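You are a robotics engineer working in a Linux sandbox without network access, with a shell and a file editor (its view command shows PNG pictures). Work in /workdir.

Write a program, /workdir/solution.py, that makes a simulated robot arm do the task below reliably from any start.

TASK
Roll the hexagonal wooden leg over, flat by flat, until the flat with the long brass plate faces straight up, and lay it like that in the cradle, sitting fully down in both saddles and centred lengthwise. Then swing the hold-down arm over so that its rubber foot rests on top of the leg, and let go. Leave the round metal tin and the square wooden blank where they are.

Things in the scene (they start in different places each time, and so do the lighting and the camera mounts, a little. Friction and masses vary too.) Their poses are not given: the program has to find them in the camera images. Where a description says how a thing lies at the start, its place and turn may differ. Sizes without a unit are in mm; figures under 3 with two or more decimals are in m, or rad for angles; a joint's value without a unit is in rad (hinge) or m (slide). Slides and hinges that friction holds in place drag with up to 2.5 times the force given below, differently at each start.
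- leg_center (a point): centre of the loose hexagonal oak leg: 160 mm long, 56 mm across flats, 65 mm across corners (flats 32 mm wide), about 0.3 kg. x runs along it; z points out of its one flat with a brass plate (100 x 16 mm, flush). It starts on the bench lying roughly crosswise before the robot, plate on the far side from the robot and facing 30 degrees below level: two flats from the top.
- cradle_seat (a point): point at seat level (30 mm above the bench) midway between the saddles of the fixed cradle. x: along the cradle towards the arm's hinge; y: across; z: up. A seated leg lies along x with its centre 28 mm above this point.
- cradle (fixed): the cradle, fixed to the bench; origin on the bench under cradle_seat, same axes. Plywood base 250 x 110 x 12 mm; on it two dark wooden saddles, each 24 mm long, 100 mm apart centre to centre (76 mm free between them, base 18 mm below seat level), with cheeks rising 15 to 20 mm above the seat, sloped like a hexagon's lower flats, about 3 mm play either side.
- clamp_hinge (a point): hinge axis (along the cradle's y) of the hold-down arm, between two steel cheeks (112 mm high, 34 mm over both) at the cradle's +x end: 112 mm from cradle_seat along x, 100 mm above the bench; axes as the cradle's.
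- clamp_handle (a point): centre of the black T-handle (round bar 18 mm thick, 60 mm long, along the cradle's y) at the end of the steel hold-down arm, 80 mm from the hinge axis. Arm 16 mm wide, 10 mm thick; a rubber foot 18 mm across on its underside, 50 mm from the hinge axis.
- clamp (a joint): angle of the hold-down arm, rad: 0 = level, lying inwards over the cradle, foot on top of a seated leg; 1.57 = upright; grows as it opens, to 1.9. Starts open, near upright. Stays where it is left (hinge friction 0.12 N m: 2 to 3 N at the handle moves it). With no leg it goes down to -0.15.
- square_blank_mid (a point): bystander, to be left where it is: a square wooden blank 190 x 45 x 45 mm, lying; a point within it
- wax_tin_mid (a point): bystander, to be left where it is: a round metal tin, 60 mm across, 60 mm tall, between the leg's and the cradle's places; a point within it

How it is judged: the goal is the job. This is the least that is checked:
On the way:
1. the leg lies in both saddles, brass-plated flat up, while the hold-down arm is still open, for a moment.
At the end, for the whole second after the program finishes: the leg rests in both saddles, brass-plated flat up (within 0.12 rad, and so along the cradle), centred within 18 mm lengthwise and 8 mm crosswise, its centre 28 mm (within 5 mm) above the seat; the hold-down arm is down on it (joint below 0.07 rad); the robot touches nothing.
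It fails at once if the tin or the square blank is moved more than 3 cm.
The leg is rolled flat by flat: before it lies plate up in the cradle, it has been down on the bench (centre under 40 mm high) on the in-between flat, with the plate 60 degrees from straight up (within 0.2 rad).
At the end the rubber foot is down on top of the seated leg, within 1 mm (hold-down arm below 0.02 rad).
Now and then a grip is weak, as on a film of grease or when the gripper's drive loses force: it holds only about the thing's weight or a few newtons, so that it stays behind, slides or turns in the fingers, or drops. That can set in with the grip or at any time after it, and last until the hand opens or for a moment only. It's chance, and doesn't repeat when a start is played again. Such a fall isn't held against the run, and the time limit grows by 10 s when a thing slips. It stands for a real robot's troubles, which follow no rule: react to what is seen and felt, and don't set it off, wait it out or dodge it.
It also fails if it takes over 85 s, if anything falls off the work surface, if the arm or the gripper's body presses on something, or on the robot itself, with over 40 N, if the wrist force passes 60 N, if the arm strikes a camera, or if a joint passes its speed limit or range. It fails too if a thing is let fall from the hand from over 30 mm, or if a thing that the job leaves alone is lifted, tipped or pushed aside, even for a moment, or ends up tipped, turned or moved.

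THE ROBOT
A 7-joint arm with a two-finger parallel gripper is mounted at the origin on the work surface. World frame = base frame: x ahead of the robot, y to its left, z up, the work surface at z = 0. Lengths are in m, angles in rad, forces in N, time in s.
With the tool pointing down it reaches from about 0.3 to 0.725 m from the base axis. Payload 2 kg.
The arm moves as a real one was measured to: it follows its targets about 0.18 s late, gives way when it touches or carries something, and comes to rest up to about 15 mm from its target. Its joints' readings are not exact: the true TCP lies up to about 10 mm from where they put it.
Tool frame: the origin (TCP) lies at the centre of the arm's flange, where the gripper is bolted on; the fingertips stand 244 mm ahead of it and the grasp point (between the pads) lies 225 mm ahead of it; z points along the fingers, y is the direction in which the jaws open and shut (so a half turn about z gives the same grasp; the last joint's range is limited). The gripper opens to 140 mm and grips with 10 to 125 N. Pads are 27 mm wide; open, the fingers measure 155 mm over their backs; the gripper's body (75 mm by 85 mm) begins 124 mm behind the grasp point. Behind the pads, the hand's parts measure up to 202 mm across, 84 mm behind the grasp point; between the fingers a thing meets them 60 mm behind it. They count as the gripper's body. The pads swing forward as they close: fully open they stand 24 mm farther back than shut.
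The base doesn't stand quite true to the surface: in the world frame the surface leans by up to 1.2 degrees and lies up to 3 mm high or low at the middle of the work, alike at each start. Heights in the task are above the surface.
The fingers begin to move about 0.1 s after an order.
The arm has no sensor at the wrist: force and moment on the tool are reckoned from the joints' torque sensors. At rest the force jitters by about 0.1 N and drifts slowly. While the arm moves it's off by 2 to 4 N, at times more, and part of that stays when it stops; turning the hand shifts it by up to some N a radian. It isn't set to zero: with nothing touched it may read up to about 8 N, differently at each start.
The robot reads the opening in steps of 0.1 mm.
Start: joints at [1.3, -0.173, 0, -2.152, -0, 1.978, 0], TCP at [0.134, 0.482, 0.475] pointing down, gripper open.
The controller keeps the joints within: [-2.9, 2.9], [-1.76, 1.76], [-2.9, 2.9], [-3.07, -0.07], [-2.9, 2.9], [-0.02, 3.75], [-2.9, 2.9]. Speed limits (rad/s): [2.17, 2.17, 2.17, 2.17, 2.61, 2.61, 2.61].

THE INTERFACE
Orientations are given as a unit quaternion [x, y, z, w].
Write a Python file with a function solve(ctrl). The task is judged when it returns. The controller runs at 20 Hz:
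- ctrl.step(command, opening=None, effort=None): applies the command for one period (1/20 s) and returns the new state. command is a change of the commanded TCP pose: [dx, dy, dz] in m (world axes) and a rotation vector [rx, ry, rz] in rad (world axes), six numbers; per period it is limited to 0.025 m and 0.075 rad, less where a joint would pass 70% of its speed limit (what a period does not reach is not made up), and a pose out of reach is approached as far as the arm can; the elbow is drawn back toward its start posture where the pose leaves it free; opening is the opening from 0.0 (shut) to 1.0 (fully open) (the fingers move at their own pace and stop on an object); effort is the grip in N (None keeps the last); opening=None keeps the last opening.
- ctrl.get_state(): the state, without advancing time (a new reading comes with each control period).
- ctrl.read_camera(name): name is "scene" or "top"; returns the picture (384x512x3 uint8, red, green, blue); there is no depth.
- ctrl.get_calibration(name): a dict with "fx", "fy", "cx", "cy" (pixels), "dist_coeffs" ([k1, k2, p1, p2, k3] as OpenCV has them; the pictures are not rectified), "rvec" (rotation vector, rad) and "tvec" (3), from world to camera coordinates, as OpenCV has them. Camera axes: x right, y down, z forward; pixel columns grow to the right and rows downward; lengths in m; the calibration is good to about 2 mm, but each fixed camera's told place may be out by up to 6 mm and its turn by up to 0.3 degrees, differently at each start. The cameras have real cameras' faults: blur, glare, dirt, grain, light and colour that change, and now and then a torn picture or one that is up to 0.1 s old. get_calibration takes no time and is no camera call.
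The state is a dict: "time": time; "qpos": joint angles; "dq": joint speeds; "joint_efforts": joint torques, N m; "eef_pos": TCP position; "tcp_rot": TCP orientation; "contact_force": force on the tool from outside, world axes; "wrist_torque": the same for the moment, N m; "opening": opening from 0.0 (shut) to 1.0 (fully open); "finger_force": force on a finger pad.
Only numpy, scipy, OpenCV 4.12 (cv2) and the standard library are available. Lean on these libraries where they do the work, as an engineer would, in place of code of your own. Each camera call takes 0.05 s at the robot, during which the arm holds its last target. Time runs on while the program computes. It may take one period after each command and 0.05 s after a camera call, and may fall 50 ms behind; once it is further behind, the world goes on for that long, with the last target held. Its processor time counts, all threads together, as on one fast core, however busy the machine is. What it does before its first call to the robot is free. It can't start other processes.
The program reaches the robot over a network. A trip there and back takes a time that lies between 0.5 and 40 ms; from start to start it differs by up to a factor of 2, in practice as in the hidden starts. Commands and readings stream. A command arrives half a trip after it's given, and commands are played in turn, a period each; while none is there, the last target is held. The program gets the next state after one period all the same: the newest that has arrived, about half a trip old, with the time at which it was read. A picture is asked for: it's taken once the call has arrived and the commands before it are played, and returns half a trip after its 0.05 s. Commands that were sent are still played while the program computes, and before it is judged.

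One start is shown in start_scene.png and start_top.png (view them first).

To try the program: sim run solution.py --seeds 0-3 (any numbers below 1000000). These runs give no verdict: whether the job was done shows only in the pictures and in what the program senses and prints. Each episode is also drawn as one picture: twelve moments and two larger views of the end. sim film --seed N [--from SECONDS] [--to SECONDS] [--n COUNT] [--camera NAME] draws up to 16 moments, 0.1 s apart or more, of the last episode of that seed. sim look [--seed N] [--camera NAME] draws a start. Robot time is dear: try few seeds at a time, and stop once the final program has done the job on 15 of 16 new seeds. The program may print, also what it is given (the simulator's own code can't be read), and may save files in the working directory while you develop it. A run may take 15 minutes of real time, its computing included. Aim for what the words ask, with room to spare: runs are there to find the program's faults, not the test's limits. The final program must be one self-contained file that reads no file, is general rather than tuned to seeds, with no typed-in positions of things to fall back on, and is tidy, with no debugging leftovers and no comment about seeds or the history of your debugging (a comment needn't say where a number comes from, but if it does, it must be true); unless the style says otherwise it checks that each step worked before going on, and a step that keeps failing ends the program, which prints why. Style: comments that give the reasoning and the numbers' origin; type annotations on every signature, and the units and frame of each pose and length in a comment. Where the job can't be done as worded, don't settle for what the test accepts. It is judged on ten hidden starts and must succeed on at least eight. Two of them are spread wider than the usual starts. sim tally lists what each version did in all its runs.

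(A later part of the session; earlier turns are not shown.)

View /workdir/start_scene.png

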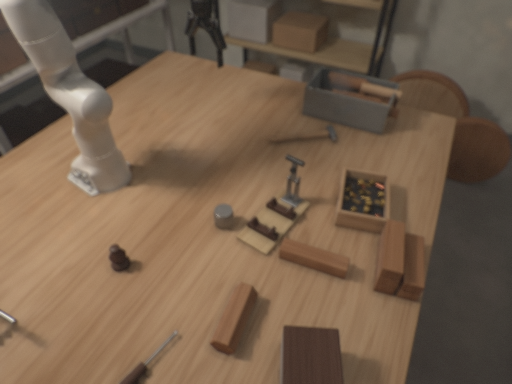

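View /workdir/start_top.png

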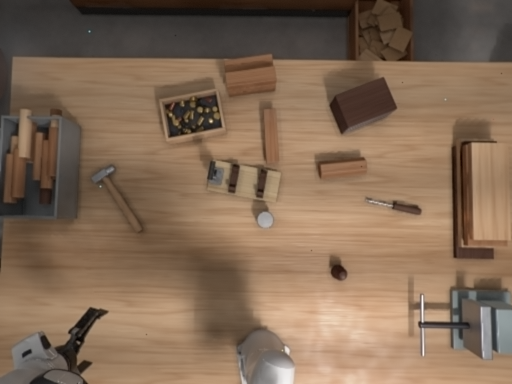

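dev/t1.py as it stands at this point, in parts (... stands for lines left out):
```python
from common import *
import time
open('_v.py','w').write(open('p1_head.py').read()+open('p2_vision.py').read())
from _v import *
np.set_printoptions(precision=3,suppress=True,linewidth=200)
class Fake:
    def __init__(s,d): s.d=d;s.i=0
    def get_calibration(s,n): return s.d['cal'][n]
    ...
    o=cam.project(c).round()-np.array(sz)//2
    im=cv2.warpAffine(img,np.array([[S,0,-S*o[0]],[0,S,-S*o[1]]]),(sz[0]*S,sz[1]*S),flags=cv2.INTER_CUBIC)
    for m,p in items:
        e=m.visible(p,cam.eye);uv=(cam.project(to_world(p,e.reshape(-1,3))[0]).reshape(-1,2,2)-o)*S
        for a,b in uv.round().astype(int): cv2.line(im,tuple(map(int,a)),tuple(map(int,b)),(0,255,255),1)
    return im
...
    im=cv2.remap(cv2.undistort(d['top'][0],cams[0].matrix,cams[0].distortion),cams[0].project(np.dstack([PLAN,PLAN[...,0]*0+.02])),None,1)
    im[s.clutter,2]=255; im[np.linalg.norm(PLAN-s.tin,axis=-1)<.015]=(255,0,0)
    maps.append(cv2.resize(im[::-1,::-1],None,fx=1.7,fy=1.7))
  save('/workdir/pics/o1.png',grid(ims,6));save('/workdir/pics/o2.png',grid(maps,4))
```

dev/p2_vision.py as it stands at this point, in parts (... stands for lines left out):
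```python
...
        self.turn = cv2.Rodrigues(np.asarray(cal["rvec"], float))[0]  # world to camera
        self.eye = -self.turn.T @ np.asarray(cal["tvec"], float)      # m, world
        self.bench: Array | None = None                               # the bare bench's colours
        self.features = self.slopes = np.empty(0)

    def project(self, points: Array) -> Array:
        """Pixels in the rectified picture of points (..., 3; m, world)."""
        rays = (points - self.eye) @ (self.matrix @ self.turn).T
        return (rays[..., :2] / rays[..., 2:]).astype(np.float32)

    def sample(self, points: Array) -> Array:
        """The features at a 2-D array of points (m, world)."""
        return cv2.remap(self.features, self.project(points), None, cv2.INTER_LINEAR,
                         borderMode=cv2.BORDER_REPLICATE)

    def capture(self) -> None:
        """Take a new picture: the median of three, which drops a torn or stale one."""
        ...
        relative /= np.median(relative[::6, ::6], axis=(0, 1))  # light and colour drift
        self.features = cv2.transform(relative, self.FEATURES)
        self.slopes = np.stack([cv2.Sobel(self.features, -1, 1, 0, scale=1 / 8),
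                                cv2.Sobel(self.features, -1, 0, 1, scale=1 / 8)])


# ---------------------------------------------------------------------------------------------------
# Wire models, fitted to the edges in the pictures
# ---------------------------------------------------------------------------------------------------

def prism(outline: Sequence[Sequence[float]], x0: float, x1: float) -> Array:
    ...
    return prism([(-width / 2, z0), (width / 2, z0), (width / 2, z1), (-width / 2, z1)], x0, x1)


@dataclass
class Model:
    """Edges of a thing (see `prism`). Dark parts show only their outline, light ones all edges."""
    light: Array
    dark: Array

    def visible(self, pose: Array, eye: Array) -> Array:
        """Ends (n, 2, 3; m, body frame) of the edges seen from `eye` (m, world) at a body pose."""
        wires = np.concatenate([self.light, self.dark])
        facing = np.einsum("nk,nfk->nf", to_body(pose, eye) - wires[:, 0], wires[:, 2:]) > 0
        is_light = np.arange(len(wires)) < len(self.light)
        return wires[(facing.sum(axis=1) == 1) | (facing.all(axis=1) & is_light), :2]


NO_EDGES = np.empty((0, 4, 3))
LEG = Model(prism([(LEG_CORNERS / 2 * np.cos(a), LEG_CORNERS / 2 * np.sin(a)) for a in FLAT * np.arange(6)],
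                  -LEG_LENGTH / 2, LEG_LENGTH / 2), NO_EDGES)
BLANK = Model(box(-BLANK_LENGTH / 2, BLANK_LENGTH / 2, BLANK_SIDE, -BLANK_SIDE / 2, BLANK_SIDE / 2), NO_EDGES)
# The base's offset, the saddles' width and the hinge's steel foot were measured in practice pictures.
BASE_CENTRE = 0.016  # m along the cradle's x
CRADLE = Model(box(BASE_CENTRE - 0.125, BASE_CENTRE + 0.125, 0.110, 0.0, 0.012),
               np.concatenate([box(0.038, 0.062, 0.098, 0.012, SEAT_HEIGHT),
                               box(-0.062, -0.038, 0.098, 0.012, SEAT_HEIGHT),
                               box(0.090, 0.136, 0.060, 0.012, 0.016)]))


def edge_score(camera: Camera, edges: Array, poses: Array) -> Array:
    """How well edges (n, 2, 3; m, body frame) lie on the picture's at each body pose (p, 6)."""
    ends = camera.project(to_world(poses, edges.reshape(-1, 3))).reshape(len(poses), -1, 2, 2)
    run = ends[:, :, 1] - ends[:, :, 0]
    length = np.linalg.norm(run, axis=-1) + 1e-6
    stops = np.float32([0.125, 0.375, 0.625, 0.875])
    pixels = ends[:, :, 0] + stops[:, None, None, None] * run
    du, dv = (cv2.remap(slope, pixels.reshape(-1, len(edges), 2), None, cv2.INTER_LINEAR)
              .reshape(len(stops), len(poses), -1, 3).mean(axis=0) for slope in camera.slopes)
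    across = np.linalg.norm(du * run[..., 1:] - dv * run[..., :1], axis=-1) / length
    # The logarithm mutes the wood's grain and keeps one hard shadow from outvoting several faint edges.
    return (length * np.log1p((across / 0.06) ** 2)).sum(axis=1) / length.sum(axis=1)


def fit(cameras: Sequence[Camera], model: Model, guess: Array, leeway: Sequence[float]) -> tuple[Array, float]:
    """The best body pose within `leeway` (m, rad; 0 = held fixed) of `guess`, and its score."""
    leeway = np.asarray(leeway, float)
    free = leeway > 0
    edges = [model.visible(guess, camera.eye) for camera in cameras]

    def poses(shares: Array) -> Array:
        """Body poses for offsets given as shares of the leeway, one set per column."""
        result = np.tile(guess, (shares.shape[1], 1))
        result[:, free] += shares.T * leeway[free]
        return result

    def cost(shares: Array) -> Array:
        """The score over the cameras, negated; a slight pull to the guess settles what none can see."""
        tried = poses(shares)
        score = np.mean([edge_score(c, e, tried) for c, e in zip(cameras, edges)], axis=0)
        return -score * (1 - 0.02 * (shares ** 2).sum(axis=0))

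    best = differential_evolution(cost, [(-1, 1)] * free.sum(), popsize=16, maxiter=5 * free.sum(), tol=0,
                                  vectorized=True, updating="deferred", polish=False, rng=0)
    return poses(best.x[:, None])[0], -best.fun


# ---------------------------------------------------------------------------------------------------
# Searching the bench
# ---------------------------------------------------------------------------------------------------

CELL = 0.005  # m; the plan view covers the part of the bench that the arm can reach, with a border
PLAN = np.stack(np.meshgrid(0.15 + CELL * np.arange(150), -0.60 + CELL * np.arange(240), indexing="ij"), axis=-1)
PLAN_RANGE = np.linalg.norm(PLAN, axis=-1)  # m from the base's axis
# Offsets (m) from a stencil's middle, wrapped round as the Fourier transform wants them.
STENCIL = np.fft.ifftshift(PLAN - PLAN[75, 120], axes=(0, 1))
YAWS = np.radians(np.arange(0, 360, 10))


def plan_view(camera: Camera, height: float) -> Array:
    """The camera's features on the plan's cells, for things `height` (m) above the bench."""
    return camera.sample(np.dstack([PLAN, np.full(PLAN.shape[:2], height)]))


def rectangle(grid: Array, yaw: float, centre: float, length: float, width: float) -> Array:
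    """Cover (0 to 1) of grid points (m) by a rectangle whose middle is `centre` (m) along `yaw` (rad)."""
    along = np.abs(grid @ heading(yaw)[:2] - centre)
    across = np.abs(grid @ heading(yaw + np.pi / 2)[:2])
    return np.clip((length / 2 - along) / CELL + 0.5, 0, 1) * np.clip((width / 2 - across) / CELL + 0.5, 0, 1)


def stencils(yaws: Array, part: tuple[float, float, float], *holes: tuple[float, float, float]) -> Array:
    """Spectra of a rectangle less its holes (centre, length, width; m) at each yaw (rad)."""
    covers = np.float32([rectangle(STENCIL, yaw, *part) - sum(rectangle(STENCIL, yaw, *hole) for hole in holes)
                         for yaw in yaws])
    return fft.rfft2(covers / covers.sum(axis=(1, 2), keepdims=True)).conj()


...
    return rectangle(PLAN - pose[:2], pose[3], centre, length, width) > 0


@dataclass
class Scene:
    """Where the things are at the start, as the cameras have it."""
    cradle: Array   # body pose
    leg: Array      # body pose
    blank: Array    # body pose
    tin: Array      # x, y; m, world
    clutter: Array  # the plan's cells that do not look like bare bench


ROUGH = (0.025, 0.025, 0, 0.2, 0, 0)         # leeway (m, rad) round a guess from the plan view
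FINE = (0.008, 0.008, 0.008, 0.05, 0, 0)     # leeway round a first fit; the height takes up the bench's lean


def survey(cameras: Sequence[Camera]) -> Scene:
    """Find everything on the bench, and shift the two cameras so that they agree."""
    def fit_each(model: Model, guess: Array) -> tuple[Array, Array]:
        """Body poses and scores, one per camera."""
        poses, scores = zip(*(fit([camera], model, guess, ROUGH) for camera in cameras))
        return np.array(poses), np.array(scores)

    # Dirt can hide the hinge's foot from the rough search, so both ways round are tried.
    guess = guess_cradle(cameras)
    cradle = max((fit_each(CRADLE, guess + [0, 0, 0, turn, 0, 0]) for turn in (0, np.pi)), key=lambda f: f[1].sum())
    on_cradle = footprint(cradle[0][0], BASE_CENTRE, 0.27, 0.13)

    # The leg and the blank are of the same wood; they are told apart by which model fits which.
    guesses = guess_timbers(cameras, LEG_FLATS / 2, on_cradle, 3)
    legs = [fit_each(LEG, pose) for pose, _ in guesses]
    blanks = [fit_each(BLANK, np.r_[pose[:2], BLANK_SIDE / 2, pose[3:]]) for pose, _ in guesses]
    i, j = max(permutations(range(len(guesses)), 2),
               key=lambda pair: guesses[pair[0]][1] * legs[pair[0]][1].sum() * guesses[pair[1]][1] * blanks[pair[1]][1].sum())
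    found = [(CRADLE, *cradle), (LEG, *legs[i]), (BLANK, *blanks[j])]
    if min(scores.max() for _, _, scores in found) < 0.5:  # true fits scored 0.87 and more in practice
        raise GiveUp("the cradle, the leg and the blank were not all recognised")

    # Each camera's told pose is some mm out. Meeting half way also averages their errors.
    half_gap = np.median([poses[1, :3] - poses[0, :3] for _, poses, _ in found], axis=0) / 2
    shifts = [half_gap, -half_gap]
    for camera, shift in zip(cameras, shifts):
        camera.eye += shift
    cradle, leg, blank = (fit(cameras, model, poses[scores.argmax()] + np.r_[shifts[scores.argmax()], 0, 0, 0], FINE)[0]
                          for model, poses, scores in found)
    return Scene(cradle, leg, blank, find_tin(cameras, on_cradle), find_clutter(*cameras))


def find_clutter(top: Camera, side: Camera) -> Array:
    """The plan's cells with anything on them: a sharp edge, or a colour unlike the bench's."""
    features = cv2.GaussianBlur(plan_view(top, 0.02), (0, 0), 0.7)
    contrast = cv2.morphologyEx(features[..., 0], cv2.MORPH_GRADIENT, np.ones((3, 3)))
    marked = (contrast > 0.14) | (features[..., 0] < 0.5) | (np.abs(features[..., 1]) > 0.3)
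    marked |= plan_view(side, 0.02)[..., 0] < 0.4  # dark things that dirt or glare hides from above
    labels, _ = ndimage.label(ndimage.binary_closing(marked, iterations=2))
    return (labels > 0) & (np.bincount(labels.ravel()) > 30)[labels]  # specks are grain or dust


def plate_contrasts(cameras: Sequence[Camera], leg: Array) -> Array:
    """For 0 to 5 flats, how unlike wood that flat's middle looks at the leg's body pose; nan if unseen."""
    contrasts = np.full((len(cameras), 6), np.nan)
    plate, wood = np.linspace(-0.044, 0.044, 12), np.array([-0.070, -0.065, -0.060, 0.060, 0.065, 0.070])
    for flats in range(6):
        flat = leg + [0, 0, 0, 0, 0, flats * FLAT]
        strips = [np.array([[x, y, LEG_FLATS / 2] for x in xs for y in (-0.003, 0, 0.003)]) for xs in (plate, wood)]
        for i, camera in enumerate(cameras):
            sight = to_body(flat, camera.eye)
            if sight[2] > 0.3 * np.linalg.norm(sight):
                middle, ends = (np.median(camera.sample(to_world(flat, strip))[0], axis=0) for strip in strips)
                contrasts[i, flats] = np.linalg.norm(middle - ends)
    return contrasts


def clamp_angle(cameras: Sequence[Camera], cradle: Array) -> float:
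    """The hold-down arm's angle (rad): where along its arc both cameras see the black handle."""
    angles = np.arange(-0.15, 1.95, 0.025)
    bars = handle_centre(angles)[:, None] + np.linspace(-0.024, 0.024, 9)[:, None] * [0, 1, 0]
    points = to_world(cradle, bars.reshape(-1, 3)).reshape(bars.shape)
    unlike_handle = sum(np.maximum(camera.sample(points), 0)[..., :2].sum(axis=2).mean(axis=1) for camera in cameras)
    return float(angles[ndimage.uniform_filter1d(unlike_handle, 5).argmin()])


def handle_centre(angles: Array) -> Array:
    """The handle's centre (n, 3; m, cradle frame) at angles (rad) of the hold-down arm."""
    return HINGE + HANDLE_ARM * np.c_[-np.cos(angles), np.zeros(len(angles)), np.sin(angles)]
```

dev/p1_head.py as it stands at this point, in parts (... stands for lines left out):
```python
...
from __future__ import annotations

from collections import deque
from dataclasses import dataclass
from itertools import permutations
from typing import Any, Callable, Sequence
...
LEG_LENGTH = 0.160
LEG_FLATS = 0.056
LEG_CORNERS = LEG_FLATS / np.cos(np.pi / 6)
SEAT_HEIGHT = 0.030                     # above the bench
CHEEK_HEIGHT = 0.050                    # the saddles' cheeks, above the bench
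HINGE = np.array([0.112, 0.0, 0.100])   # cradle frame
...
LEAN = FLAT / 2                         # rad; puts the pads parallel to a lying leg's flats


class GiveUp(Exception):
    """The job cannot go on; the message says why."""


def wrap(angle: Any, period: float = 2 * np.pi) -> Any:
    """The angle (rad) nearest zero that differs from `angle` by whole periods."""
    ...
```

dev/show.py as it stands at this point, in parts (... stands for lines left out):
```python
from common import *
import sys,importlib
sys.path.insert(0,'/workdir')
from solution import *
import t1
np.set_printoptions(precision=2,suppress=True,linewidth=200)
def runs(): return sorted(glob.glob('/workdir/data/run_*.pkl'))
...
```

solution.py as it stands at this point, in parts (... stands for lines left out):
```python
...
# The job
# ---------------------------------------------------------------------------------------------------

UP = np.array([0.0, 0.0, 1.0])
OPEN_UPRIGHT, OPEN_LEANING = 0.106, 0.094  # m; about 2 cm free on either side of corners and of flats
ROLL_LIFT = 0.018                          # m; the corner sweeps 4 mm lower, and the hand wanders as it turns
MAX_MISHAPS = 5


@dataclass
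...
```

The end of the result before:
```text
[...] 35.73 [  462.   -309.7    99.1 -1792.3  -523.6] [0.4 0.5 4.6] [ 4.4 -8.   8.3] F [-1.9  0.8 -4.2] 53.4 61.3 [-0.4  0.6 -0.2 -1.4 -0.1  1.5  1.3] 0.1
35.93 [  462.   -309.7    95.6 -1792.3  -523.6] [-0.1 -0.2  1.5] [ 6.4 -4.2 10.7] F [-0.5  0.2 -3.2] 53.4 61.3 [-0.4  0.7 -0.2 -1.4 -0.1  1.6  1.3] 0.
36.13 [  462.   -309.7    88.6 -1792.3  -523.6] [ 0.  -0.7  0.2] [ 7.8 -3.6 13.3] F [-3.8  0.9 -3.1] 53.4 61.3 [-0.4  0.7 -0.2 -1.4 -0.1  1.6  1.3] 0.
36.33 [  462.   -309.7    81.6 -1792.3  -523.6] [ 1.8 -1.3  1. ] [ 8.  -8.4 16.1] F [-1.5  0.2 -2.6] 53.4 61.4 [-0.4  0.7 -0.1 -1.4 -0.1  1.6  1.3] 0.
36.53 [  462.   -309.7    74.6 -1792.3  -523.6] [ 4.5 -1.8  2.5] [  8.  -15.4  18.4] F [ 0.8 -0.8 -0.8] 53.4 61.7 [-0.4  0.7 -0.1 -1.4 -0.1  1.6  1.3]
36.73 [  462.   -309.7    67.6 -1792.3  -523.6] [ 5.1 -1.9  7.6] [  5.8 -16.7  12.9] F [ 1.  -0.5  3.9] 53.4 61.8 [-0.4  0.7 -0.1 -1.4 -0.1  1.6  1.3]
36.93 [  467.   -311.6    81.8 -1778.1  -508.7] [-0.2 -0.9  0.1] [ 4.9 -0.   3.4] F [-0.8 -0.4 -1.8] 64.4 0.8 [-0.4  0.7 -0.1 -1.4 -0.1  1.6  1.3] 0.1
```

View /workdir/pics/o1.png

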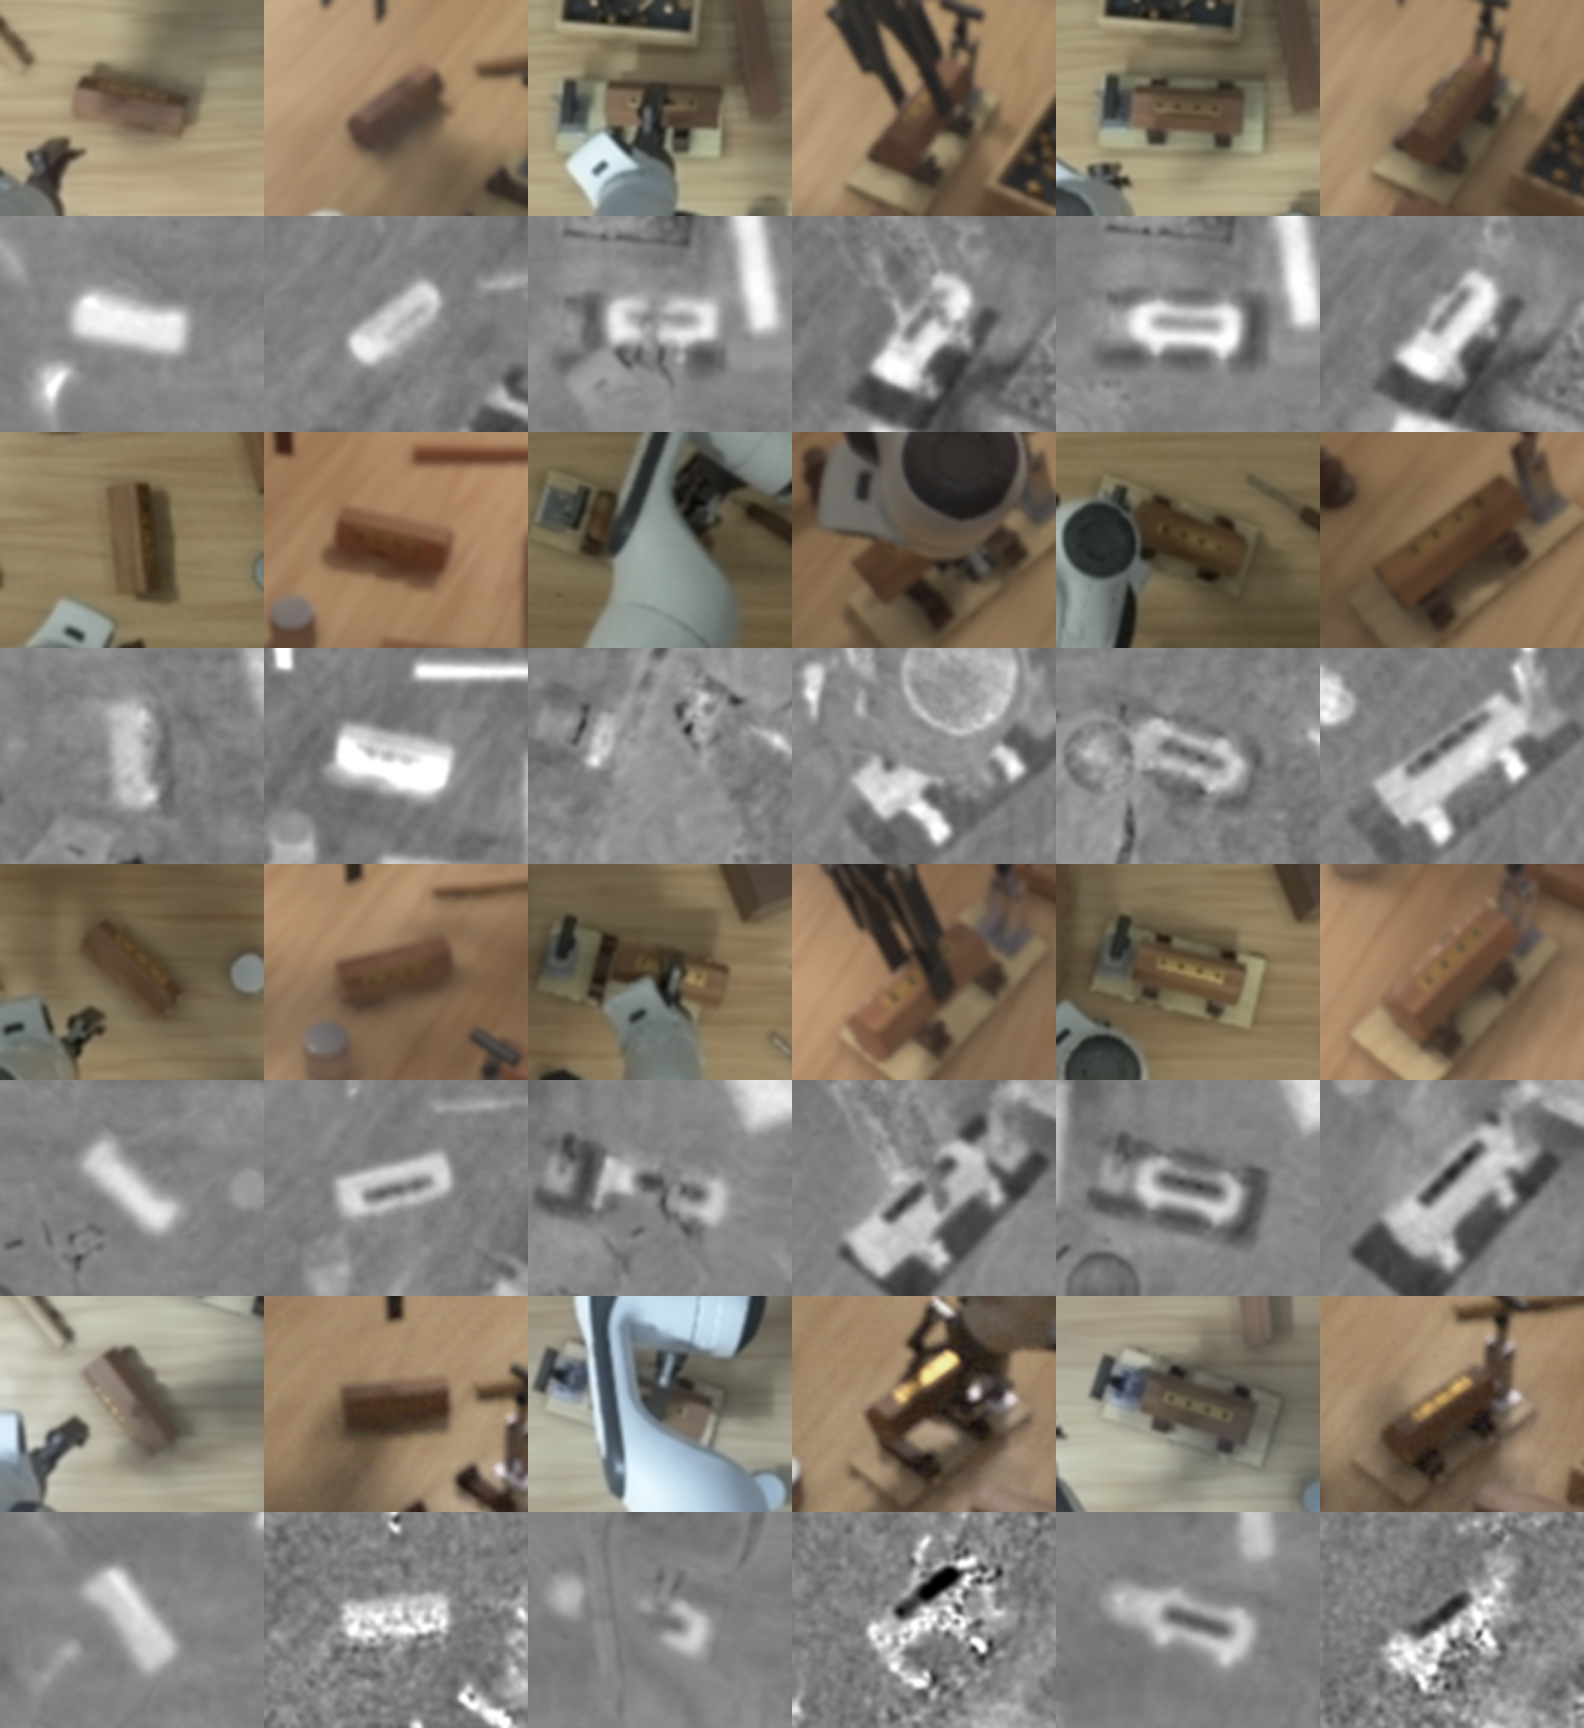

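```bash
cd /workdir/dev; python3 - <<'E'
s=open('p2_vision.py').read()
s=s.replace('''        self.features = self.slopes = np.empty(0)
''','''        self.features = self.slopes = self.hue = np.empty(0)          # of the latest picture
''')
s=s.replace('''    def sample(self, points: Array) -> Array:
        """The features at a 2-D array of points (m, world)."""
        return cv2.remap(self.features, self.project(points), None, cv2.INTER_LINEAR,
                         borderMode=cv2.BORDER_REPLICATE)
''','''    def sample(self, layer: Array, points: Array) -> Array:
        """A layer of the picture at a 2-D array of points (m, world)."""
        return cv2.remap(layer, self.project(points), None, cv2.INTER_LINEAR, borderMode=cv2.BORDER_REPLICATE)
''')
s=s.replace('''                                cv2.Sobel(self.features, -1, 0, 1, scale=1 / 8)])
''','''                                cv2.Sobel(self.features, -1, 0, 1, scale=1 / 8)])
        # Redness per brightness, which shade does not change: about 0.5 on oak, 0 on the bench and on
        # grey things, below 0 on brass and plywood. The floor keeps the grain in black parts down.
        smooth = cv2.GaussianBlur(self.features, (0, 0), 0.7)
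        self.hue = np.clip(smooth[..., 1] / np.maximum(smooth[..., 0], 0.3), -0.6, 0.6)
''')
a=s.index('@dataclass\nclass Model'); b=s.index('# ----',s.index('def fit('))
s=s[:a]+'''@dataclass
class Model:
    """A thing's looks, in its body frame (m)."""
    light: Array = field(default_factory=lambda: np.empty((0, 4, 3)))  # wires that show all their edges
    dark: Array = field(default_factory=lambda: np.empty((0, 4, 3)))   # wires that show only their outline
    dots: Array = field(default_factory=lambda: np.empty((0, 7)))      # point, normal, weight of the hue there

    def scorer(self, camera: Camera, guess: Array) -> Callable[[Array], Array]:
        """A function that rates body poses (p, 6) near `guess` by the camera's picture."""
        eye = to_body(guess, camera.eye)
        wires = np.concatenate([self.light, self.dark])
        facing = np.einsum("nk,nfk->nf", eye - wires[:, 0], wires[:, 2:]) > 0
        edges = wires[(facing.sum(axis=1) == 1) | (facing.all(axis=1) & (np.arange(len(wires)) < len(self.light))), :2]
        cosines = self.dots[:, 3:6] @ eye / np.linalg.norm(eye)
        dots, weights = self.dots[cosines > 0, :3], (cosines * self.dots[:, 6])[cosines > 0]

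        def score(poses: Array) -> Array:
            """Edges count about 1 where they fit, the hue somewhat more."""
            total = edge_score(camera, edges, poses) if len(edges) else 0.0
            return total + camera.sample(camera.hue, to_world(poses, dots)) @ weights if len(dots) else total

        return score


def edge_score(camera: Camera, edges: Array, poses: Array) -> Array:
    """How well edges (n, 2, 3; m, body frame) lie on the picture's at each body pose (p, 6)."""
    ends = camera.project(to_world(poses, edges.reshape(-1, 3))).reshape(len(poses), -1, 2, 2)
    run = ends[:, :, 1] - ends[:, :, 0]
    length = np.linalg.norm(run, axis=-1) + 1e-6
    stops = np.float32([0.125, 0.375, 0.625, 0.875])
    pixels = ends[:, :, 0] + stops[:, None, None, None] * run
    du, dv = (cv2.remap(slope, pixels.reshape(-1, len(edges), 2), None, cv2.INTER_LINEAR)
              .reshape(len(stops), len(poses), -1, 3).mean(axis=0) for slope in camera.slopes)
    across = np.linalg.norm(du * run[..., 1:] - dv * run[..., :1], axis=-1) / length
    # The logarithm mutes the wood's grain and keeps one hard shadow from outvoting several faint edges.
    return (length * np.log1p((across / 0.06) ** 2)).sum(axis=1) / length.sum(axis=1)


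def leg_model(flats: int | None, edges: bool = True) -> Model:
    """The leg's looks, with its plate at `flats` if that is known.

    Without `edges` the fit is coarser, but is not drawn to the strong edges of the hand.
    """
    dots = []
    for flat in range(6):
        turn = Rotation.from_euler("x", flat * FLAT)
        x, y = (grid.ravel() for grid in np.meshgrid(np.arange(-0.076, 0.08, 0.008), [-0.012, -0.004, 0.004, 0.012]))
        weights = np.ones(len(x))
        if flats is not None and flat == flats % 6:
            # Brass against the wood round it tells the most, as it does not depend on the background.
            weights = np.where((np.abs(x) < PLATE_LENGTH / 2) & (np.abs(y) < PLATE_WIDTH / 2), -3.0, 2.0)
        points = turn.apply(np.c_[x, y, np.full(len(x), LEG_FLATS / 2)])
        dots.append(np.c_[points, np.tile(turn.apply(UP), (len(x), 1)), weights])
    for side in (-1, 1):
        dots += [[[side * LEG_LENGTH / 2, r * np.cos(a), r * np.sin(a), side, 0, 0, 3.5]]
                 for r in (0.012, 0.025) for a in FLAT * np.arange(6)]
    dots = np.concatenate(dots) * [1, 1, 1, 1, 1, 1, 0.02]
    outline = [(LEG_CORNERS / 2 * np.cos(a), LEG_CORNERS / 2 * np.sin(a)) for a in FLAT * np.arange(6)]
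    return Model(prism(outline, -LEG_LENGTH / 2, LEG_LENGTH / 2), dots=dots) if edges else Model(dots=dots)


LEG_OUTLINE = Model(leg_model(None).light)
BLANK = Model(box(-BLANK_LENGTH / 2, BLANK_LENGTH / 2, BLANK_SIDE, -BLANK_SIDE / 2, BLANK_SIDE / 2))
# The base's offset, the saddles' width and the hinge's steel foot were measured in practice pictures.
BASE_CENTRE = 0.016  # m along the cradle's x
CRADLE = Model(box(BASE_CENTRE - 0.125, BASE_CENTRE + 0.125, 0.110, 0.0, 0.012),
               np.concatenate([box(0.038, 0.062, 0.098, 0.012, SEAT_HEIGHT),
                               box(-0.062, -0.038, 0.098, 0.012, SEAT_HEIGHT),
                               box(0.090, 0.136, 0.060, 0.012, 0.016)]))


def fit(cameras: Sequence[Camera], model: Model, guess: Array, leeway: Any) -> tuple[Array, float]:
    """The best body pose near `guess`, and its score.

    `leeway` gives how far (m, rad) each of the six numbers may differ either way, or, as rows of six,
    the directions in which they may differ together.
    """
    leeway = np.diag(leeway) if np.ndim(leeway) == 1 else np.asarray(leeway)
    leeway = leeway[leeway.any(axis=1)]
    scorers = [model.scorer(camera, guess) for camera in cameras]

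    def cost(shares: Array) -> Array:
        """For shares of the leeway (one set a column); a slight pull to the guess settles what none can see."""
        poses = guess + shares.T @ leeway
        return 0.02 * (shares ** 2).sum(axis=0) - np.mean([score(poses) for score in scorers], axis=0)

    best = differential_evolution(cost, [(-1, 1)] * len(leeway), popsize=16, maxiter=6 * len(leeway), tol=0,
                                  vectorized=True, updating="deferred", polish=False, rng=0)
    return guess + best.x @ leeway, -best.fun


'''+s[b:]
s=s.replace("camera.sample(np.dstack([PLAN","camera.sample(camera.features, np.dstack([PLAN")
s=s.replace("fit_each(LEG, pose)","fit_each(LEG_OUTLINE, pose)").replace("(LEG, *legs[i])","(LEG_OUTLINE, *legs[i])")
a=s.index('def plate_contrasts'); b=s.index('def handle_centre')
s=s[:a]+'''def plate_evidence(cameras: Sequence[Camera], leg: Array) -> Array:
    """For 0 to 5 flats: above 0 if that flat of the leg at a body pose shows the plate, below 0 if it is bare."""
    evidence = np.zeros(6)
    strips = [np.array([[x, y, LEG_FLATS / 2] for x in xs for y in (-0.004, 0, 0.004)])
              for xs in (np.linspace(-0.04, 0.04, 12), (-0.070, -0.065, -0.060, 0.060, 0.065, 0.070))]
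    for flats in range(6):
        flat = leg + [0, 0, 0, 0, 0, flats * FLAT]
        for camera in cameras:
            sight = to_body(flat, camera.eye)
            facing = max(sight[2] / np.linalg.norm(sight), 0)
            middle, ends = (camera.sample(camera.hue, to_world(flat, strip)).mean() for strip in strips)
            evidence[flats] += facing * (ends - middle - 0.15 * facing)
    return evidence


# A bar along the x axis; turned by a right angle it is the T-handle.
HANDLE = Model(dark=prism([(HANDLE_RADIUS * np.cos(a), HANDLE_RADIUS * np.sin(a)) for a in FLAT * np.arange(6)],
                          -0.03, 0.03))


def clamp_angle(cameras: Sequence[Camera], cradle: Array) -> float:
    """The hold-down arm's angle (rad): where along its arc the cameras see the handle's outline."""
    angles = np.arange(-0.15, 1.95, 0.025)
    poses = np.c_[to_world(cradle, handle_centre(angles))[0], np.tile([cradle[3] + np.pi / 2, 0, 0], (len(angles), 1))]
    # The product, since only the real handle is there for both cameras.
    return float(angles[np.prod([HANDLE.scorer(camera, poses[0])(poses) for camera in cameras], axis=0).argmax()])


'''+s[b:]
open('p2_vision.py','w').write(s)
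h=open('p1_head.py').read().replace('import dataclass','import dataclass, field').replace("SEAT_HEIGHT = ","PLATE_LENGTH, PLATE_WIDTH = 0.100, 0.016\nSEAT_HEIGHT = ").replace("\n\n\nclass GiveUp","\nUP = np.array([0.0, 0.0, 1.0])\n\n\nclass GiveUp")
open('p1_head.py','w').write(h)
t=open('t1.py').read().replace("e=m.visible(p,cam.eye)","W=m.light;e=W[(np.einsum('nk,nfk->nf',to_body(p,cam.eye)-W[:,0],W[:,2:])>0).any(1),:2]").replace("(LEG,","(LEG_OUTLINE,")
open('t1.py','w').write(t)
t=open('show.py').read().replace("from solution import *\nimport t1","import t1\nfrom _v import *\nexec(open('/workdir/dev/p3_arm.py').read())").replace("(LEG,p)","(LEG_OUTLINE,p)")
open('show.py','w').write(t)
E
cat > t2.py <<'E'
from show import *
rng=np.random.default_rng(0);ims=[]
np.set_printoptions(precision=1)
FL={-5:[2,1,0,0,0],-4:[-2],-3:[2,1,0,0,0],-2:[2,1,0,0,0],-1:[-2,-1,0,0,0,0,0]}
for ri in FL:
    r=pickle.load(open(runs()[ri],'rb'));print('run',ri)
    for k,(i,fr,fits,cams) in enumerate(cams_for(r)):
        if k==0: cr=[f for f in fits if f[3]=='CRADLE'][-1][6]; print(' clamp0',clamp_angle(cams,cr)); continue
        L=[f for f in fits if f[3]=='LEG'];g=L[0][4];fl=FL[ri][k-1];held=r['log'][i-1][4]
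        for name,m,cs in(('both',leg_model(fl),cams),('hue',leg_model(fl,False),cams),('hue-scene',leg_model(fl,False),cams[1:]),('hue-top',leg_model(fl,False),cams[:1])):
            res=[fit(cs,m,g+np.r_[rng.uniform(-.006,.006,2),0,0,0,0],(.03,.03,.008*(len(cs)>1),.1,0,0)) for _ in range(4)]
            P=np.array([p-g for p,s in res])[:,:4]*1000
            print(f'  {k} held={held} {name:10}',P.mean(0),P.std(0),round(res[0][1],2))
            if name==('hue' if held else 'both'):
                p=res[0][0]
                if k>2: ims+=[t1.draw(c,np.median(fr[c.name],0).astype(np.uint8),[(LEG_OUTLINE,p)],p[:3],3,(110,90)) for c in cams]
        print('     plate',fl,(100*plate_evidence(cams,p)),'clamp',round(clamp_angle(cams,cr),2),1000*to_body(cr,p[:3]))
save('/workdir/pics/o1.png',grid(ims,6))
E
python3 t2.py
```

View /workdir/pics/o1.png

```text
run -5
 clamp0 1.2999999999999998
  1 held=False both       [ -8.9  -3.5  -2.9 -16.8] [0.1 0.1 0.2 0.8] 2.72
  1 held=False hue        [-7.9 -3.1 -3.  -6.2] [0.1 0.7 0.1 2. ] 1.61
  1 held=False hue-scene  [-7.  -8.3  0.  26.5] [0.2 0.5 0.  1. ] 1.4
  1 held=False hue-top    [ -7.2  -2.3   0.  -36.4] [0.1 0.3 0.  1.1] 1.83
     plate 2 [-20.  -15.2  -0.7   0.    0.   -2.2] clamp 1.3 [121.6 247.2  25.6]
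  2 held=False both       [  3.8  -5.2  -3.9 -12.4] [0.  0.1 0.1 1.5] 2.41
  2 held=False hue        [ 4.8 -7.7 -1.6  6.6] [0.  0.2 0.1 1.9] 1.35
  2 held=False hue-scene  [  3.5 -11.5   0.   19.8] [0.2 0.1 0.  2.3] 1.18
  2 held=False hue-top    [  7.8  -6.1   0.  -29.3] [0.2 0.2 0.  0.6] 1.54
     plate 1 [-19.4   5.4  -1.    0.    0.   -2.8] clamp 1.3 [118.6 242.3  25.5]
  3 held=True both       [ 4.2 -5.4 -3.2 -4.8] [0.1 0.  0.1 0.5] 2.68
  3 held=True hue        [ 4.  -6.7 -2.9  8.6] [0.1 0.5 0.1 1.5] 1.39
  3 held=True hue-scene  [ 5.1 -8.6  0.   1.5] [0.  0.1 0.  1.8] 1.4
  3 held=True hue-top    [ 3.9 -7.6  0.  23. ] [0.2 0.3 0.  0.5] 1.39
     plate 0 [58.9  0.9  0.   0.   0.  -3.8] clamp 1.3 [-28.1 -12.3  97.7]
  4 held=False both       [ 2.8  1.8 -2.3 -2.5] [0.1 0.  0.2 0.3] 2.96
  4 held=False hue        [ 2.2  3.  -3.7  1.7] [0.  0.2 0.1 1.2] 1.58
  4 held=False hue-scene  [ 3.4 -0.9  0.  -1.2] [0.1 0.1 0.  1.5] 1.54
  4 held=False hue-top    [1.9 3.3 0.  0.2] [0.1 0.1 0.  1.8] 1.62
     plate 0 [53.4 -4.6  0.   0.   0.  -6.5] clamp 1.3 [ 2.  -2.6 55.7]
  5 held=False both       [-0.3  1.3 -1.3 -0.9] [0.1 0.1 0.2 1.3] 2.62
  5 held=False hue        [-0.5  3.8 -2.2 -3.3] [0.1 0.1 0.4 1.1] 1.38
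  5 held=False hue-scene  [ 0.2  1.9  0.  -5. ] [0.  0.2 0.  2.4] 1.33
  5 held=False hue-top    [-0.8  4.   0.   4.7] [0.  0.1 0.  4.7] 1.43
     plate 0 [13.5 -4.5  0.   0.   0.  -7. ] clamp -0.03 [ 2.1 -2.6 56. ]
run -4
 clamp0 1.3499999999999996
  1 held=False both       [-2.   2.5  2.   4.5] [0.  0.  0.  0.3] 2.02
  1 held=False hue        [-2.4  1.9 -1.   1.6] [0.1 0.1 0.3 0.4] 1.09
  1 held=False hue-scene  [-3.3  3.8  0.  14. ] [0.2 0.2 0.  2.7] 1.05
  1 held=False hue-top    [-0.2 -1.3  0.  12.1] [0.1 0.1 0.  0.6] 1.14
     plate -2 [-26.8  -6.6   0.    0.    0.   -9.8] clamp 1.35 [-340.1 -198.5   31.4]
run -3
 clamp0 1.6249999999999998
  1 held=False both       [-10.7   3.9  -3.3  14.1] [0.1 0.  0.1 1.6] 2.67
  1 held=False hue        [-11.2   2.7  -6.1  -6.1] [0.1 0.2 0.3 2.3] 1.47
  1 held=False hue-scene  [-6.9 -9.5  0.  -1.9] [0.2 0.1 0.  0.3] 1.67
  1 held=False hue-top    [-8.4  5.1  0.  -5.5] [0.2 0.1 0.  2.2] 1.31
     plate 2 [-19.6 -17.   -1.    0.    0.   -3.5] clamp 1.62 [513.5 109.2  18.1]
  2 held=False both       [ -9.   -1.7  -6.3 -13.1] [0.1 0.1 0.1 1.1] 2.35
  2 held=False hue        [ -7.9  -4.   -3.2 -28.7] [0.2 0.1 0.3 0.8] 1.2
  2 held=False hue-scene  [ -6.   -6.9   0.  -26.3] [0.1 0.1 0.  3. ] 1.31
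  2 held=False hue-top    [ -7.8  -4.4   0.  -27.8] [0.4 0.1 0.  3. ] 1.09
     plate 1 [-22.5   0.2  -1.    0.    0.   -3.7] clamp 1.62 [512.8 111.   18.9]
  3 held=True both       [ 0.9 13.7 -5.3 11.7] [ 4.6  2.1  1.7 61.3] 1.23
  3 held=True hue        [ 4.3 11.  -2.   2.3] [0.2 0.2 0.2 1.4] 0.69
  3 held=True hue-scene  [ 5. 10.  0.  4.] [0.1 0.1 0.  1.7] 0.83
  3 held=True hue-top    [10.  14.4  0.  42.1] [0.1 0.1 0.  1.5] 0.56
     plate 0 [ 6.8  1.9  0.   0.  -0.2 13.3] clamp 1.62 [-10.5  -1.1  94.2]
  4 held=False both       [ -0.    4.   -0.7 -99.5] [0.2 0.1 0.4 0.1] 2.38
  4 held=False hue        [  0.9   5.4  -1.7 -98.6] [0.1 0.1 0.1 0.7] 1.44
  4 held=False hue-scene  [  1.5   4.6   0.  -99.7] [0.1 0.1 0.  0.2] 1.6
  4 held=False hue-top    [  1.1   6.1   0.  -88.5] [0.2 0.2 0.  0.3] 1.29
     plate 0 [ 85.5  -6.4   0.    0.   -0.3 -17.7] clamp 1.92 [ 3.7  1.3 57.3]
  5 held=False both       [-0.  -0.2 -0.5 -9.4] [0.1 0.1 0.1 0.9] 2.15
  5 held=False hue        [-0.5  0.3 -2.5  2. ] [0.1 0.1 0.3 2.7] 1.23
  5 held=False hue-scene  [  1.5  -0.5   0.  -16.6] [0.1 0.  0.  2.3] 1.46
  5 held=False hue-top    [-1.5 -1.   0.  46.4] [0.1 0.1 0.  2.6] 1.01
     plate 0 [ 53.9   0.8   0.    0.   -0.4 -16.2] clamp -0.0 [ 3.9  2.  57.3]
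run -2
 clamp0 1.5749999999999997
  1 held=False both       [-11.4  -0.8  -1.   -7.4] [0.1 0.1 0.1 1.4] 2.35
  1 held=False hue        [-11.2  -0.7  -2.4   9.6] [0.3 0.2 0.1 1.9] 1.33
  1 held=False hue-scene  [-11.   -3.5   0.   20.1] [0.1 0.2 0.  3.6] 1.34
  1 held=False hue-top    [-10.3  -0.1   0.    6.6] [0.4 0.1 0.  1.4] 1.32
     plate 2 [-30.2 -23.   -0.9   0.    0.   -4.3] clamp 1.57 [254.7 254.8  26.8]
  2 held=False both       [ -5.4  -8.8  -7.1 -28.9] [0.1 0.1 0.1 1.4] 2.28
  2 held=False hue        [ -5.  -11.5  -2.4 -22.7] [0.  0.3 0.1 2.9] 1.44
  2 held=False hue-scene  [ -4.8 -14.    0.  -25.3] [0.2 0.2 0.  1.1] 1.58
  2 held=False hue-top    [ -1.6  -9.8   0.  -32.9] [0.3 0.2 0.  4.3] 1.31
     plate 1 [-26.   52.1  -2.7   0.    0.   -3.8] clamp 1.57 [246.7 266.9  27. ]
  3 held=True both       [  2.7 -15.6  -8.  -47.3] [0.1 0.2 0.  2.2] 1.95
  3 held=True hue        [  2.5 -14.7  -8.  -37.5] [0.  0.2 0.  4.6] 1.16
  3 held=True hue-scene  [  6.2 -20.4   0.  -55.6] [0.1 0.3 0.  1. ] 1.42
  3 held=True hue-top    [ -2.4  -8.4   0.  -19. ] [0.2 0.6 0.  3.1] 1.05
     plate 0 [100.5   2.6   0.    0.    0.   15.9] clamp 1.57 [-42.1  -7.5  90.1]
  4 held=False both       [ -0.4   4.7  -2.8 -38.7] [0.  0.1 0.2 1.1] 2.66
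  4 held=False hue        [ -0.4   6.1  -2.  -26. ] [0.1 0.2 0.3 1.3] 1.51
  4 held=False hue-scene  [  0.    4.7   0.  -30. ] [0.1 0.1 0.  0.7] 1.73
  4 held=False hue-top    [ -0.5   7.1   0.  -24.1] [0.1 0.4 0.  1.9] 1.29
     plate 0 [126.3  -5.9   0.    0.    0.   -7.9] clamp 1.57 [ 4.4  1.5 55.4]
  5 held=False both       [-0.6  0.7  0.2  2.9] [0.1 0.  0.2 1.8] 2.4
  5 held=False hue        [-1.1  0.7 -0.1  8.1] [0.1 0.  0.2 2.9] 1.36
  5 held=False hue-scene  [-0.9  1.6  0.  -4.6] [0.  0.2 0.  1.9] 1.52
  5 held=False hue-top    [-1.2 -1.2  0.  26.7] [0.  0.1 0.  0.3] 1.2
     plate 0 [86.9 -7.7  0.   0.   0.  -4.2] clamp 0.02 [ 4.8  1.8 54.6]
run -1
 clamp0 1.7499999999999996
  1 held=False both       [  3.    6.   -3.3 -16.4] [0.1 0.2 0.2 1.2] 2.31
  1 held=False hue        [  3.3   4.6  -0.4 -19.1] [0.2 0.3 0.1 3.5] 1.35
  1 held=False hue-scene  [  1.9   5.9   0.  -18.2] [0.2 0.2 0.  5.3] 1.31
  1 held=False hue-top    [  4.5   4.    0.  -20.3] [0.3 0.2 0.  1.8] 1.39
     plate -2 [-21.4 -16.1 -16.7   0.    0.   -1.8] clamp 1.75 [ 76.9 229.8  25.9]
  2 held=False both       [  3.8   6.5  -1.  -16.1] [0.1 0.2 0.1 2.7] 2.38
  2 held=False hue        [ 4.6  6.9  0.5 -9. ] [0.2 0.1 0.2 1.7] 1.42
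  2 held=False hue-scene  [2.5 9.1 0.  0.7] [0.1 0.1 0.  1.3] 1.48
  2 held=False hue-top    [  5.6   6.3   0.  -17. ] [0.1 0.1 0.  2.4] 1.37
     plate -1 [-19.8 -16.   -3.1   0.    0.    2.8] clamp 1.75 [ 87.2 229.1  22.1]
  3 held=True both       [-3.  14.3  5.9  9.5] [0.2 0.2 0.2 1. ] 2.02
  3 held=True hue        [ -0.9  10.3   3.9 -38.1] [0.7 1.5 0.8 1.9] 0.9
  3 held=True hue-scene  [ -3.3  12.9   0.  -51.2] [0.2 0.  0.  2.7] 1.2
  3 held=True hue-top    [-0.3 12.1  0.  14.5] [0.1 0.1 0.  0.3] 0.61
     plate 0 [ 55.5 -18.2  -0.7   0.    0.    2.2] clamp 0.3 [-16.1  -1.1 104.8]
  4 held=False both       [ 2.4  1.   0.2 22.8] [0.1 0.2 0.2 2.2] 2.22
  4 held=False hue        [ 2.8  1.8 -2.9 32.1] [0.  0.3 0.2 0.7] 1.48
  4 held=False hue-scene  [ 4.1 -1.6  0.  36.4] [0.  0.  0.  0.7] 1.49
  4 held=False hue-top    [ 3.7  4.4  0.  16.7] [0.1 0.2 0.  2.7] 1.49
     plate 0 [112.   -8.4   1.6   0.    0.   -3.6] clamp 1.75 [ 1.4 -2.  58.5]
  5 held=False both       [-21.1 -17.   -3.   -0.8] [0.1 0.1 0.1 2.7] 2.4
  5 held=False hue        [-19.9 -16.7  -3.7 -22.4] [0.1 0.1 0.1 3.3] 1.46
  5 held=False hue-scene  [-19.4 -21.7   0.  -34.9] [0.2 0.  0.  1.1] 1.44
  5 held=False hue-top    [-18.6 -16.3   0.   -9.2] [0.2 0.1 0.  3.3] 1.49
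     plate 0 [ 92.1 -29.9  -0.2   0.    0.    0.3] clamp 1.75 [ 48.8 245.1  25.9]
  6 held=True both       [-7.5  4.  -0.2 29.7] [0.1 0.3 0.2 0.7] 2.03
  6 held=True hue        [ -4.5   5.8  -1.5 -12.1] [0.3 0.2 0.1 1.5] 0.85
  6 held=True hue-scene  [ -3.7   3.8   0.  -16.2] [0.2 0.4 0.  4.2] 1.13
  6 held=True hue-top    [-5.3  7.9  0.  15.5] [0.2 0.2 0.  6.8] 0.56
     plate 0 [ 58.3 -22.7   1.8   0.    0.    2.7] clamp 0.07 [-19.8   0.6  99.6]
  7 held=False both       [ 4.   8.3 -1.3 14.6] [0.  0.1 0.5 0.9] 2.24
  7 held=False hue        [ 4.3  9.6 -2.6 14. ] [0.2 0.2 0.2 0.8] 1.44
  7 held=False hue-scene  [ 5.4  3.6  0.  -9.3] [0.1 0.1 0.  0.8] 1.37
  7 held=False hue-top    [ 4.4 10.8  0.  16. ] [0.2 0.2 0.  0.2] 1.53
     plate 0 [105.4 -21.6   1.4   0.    0.   -0.6] clamp 1.75 [ 9.3 -1.1 57.6]
```

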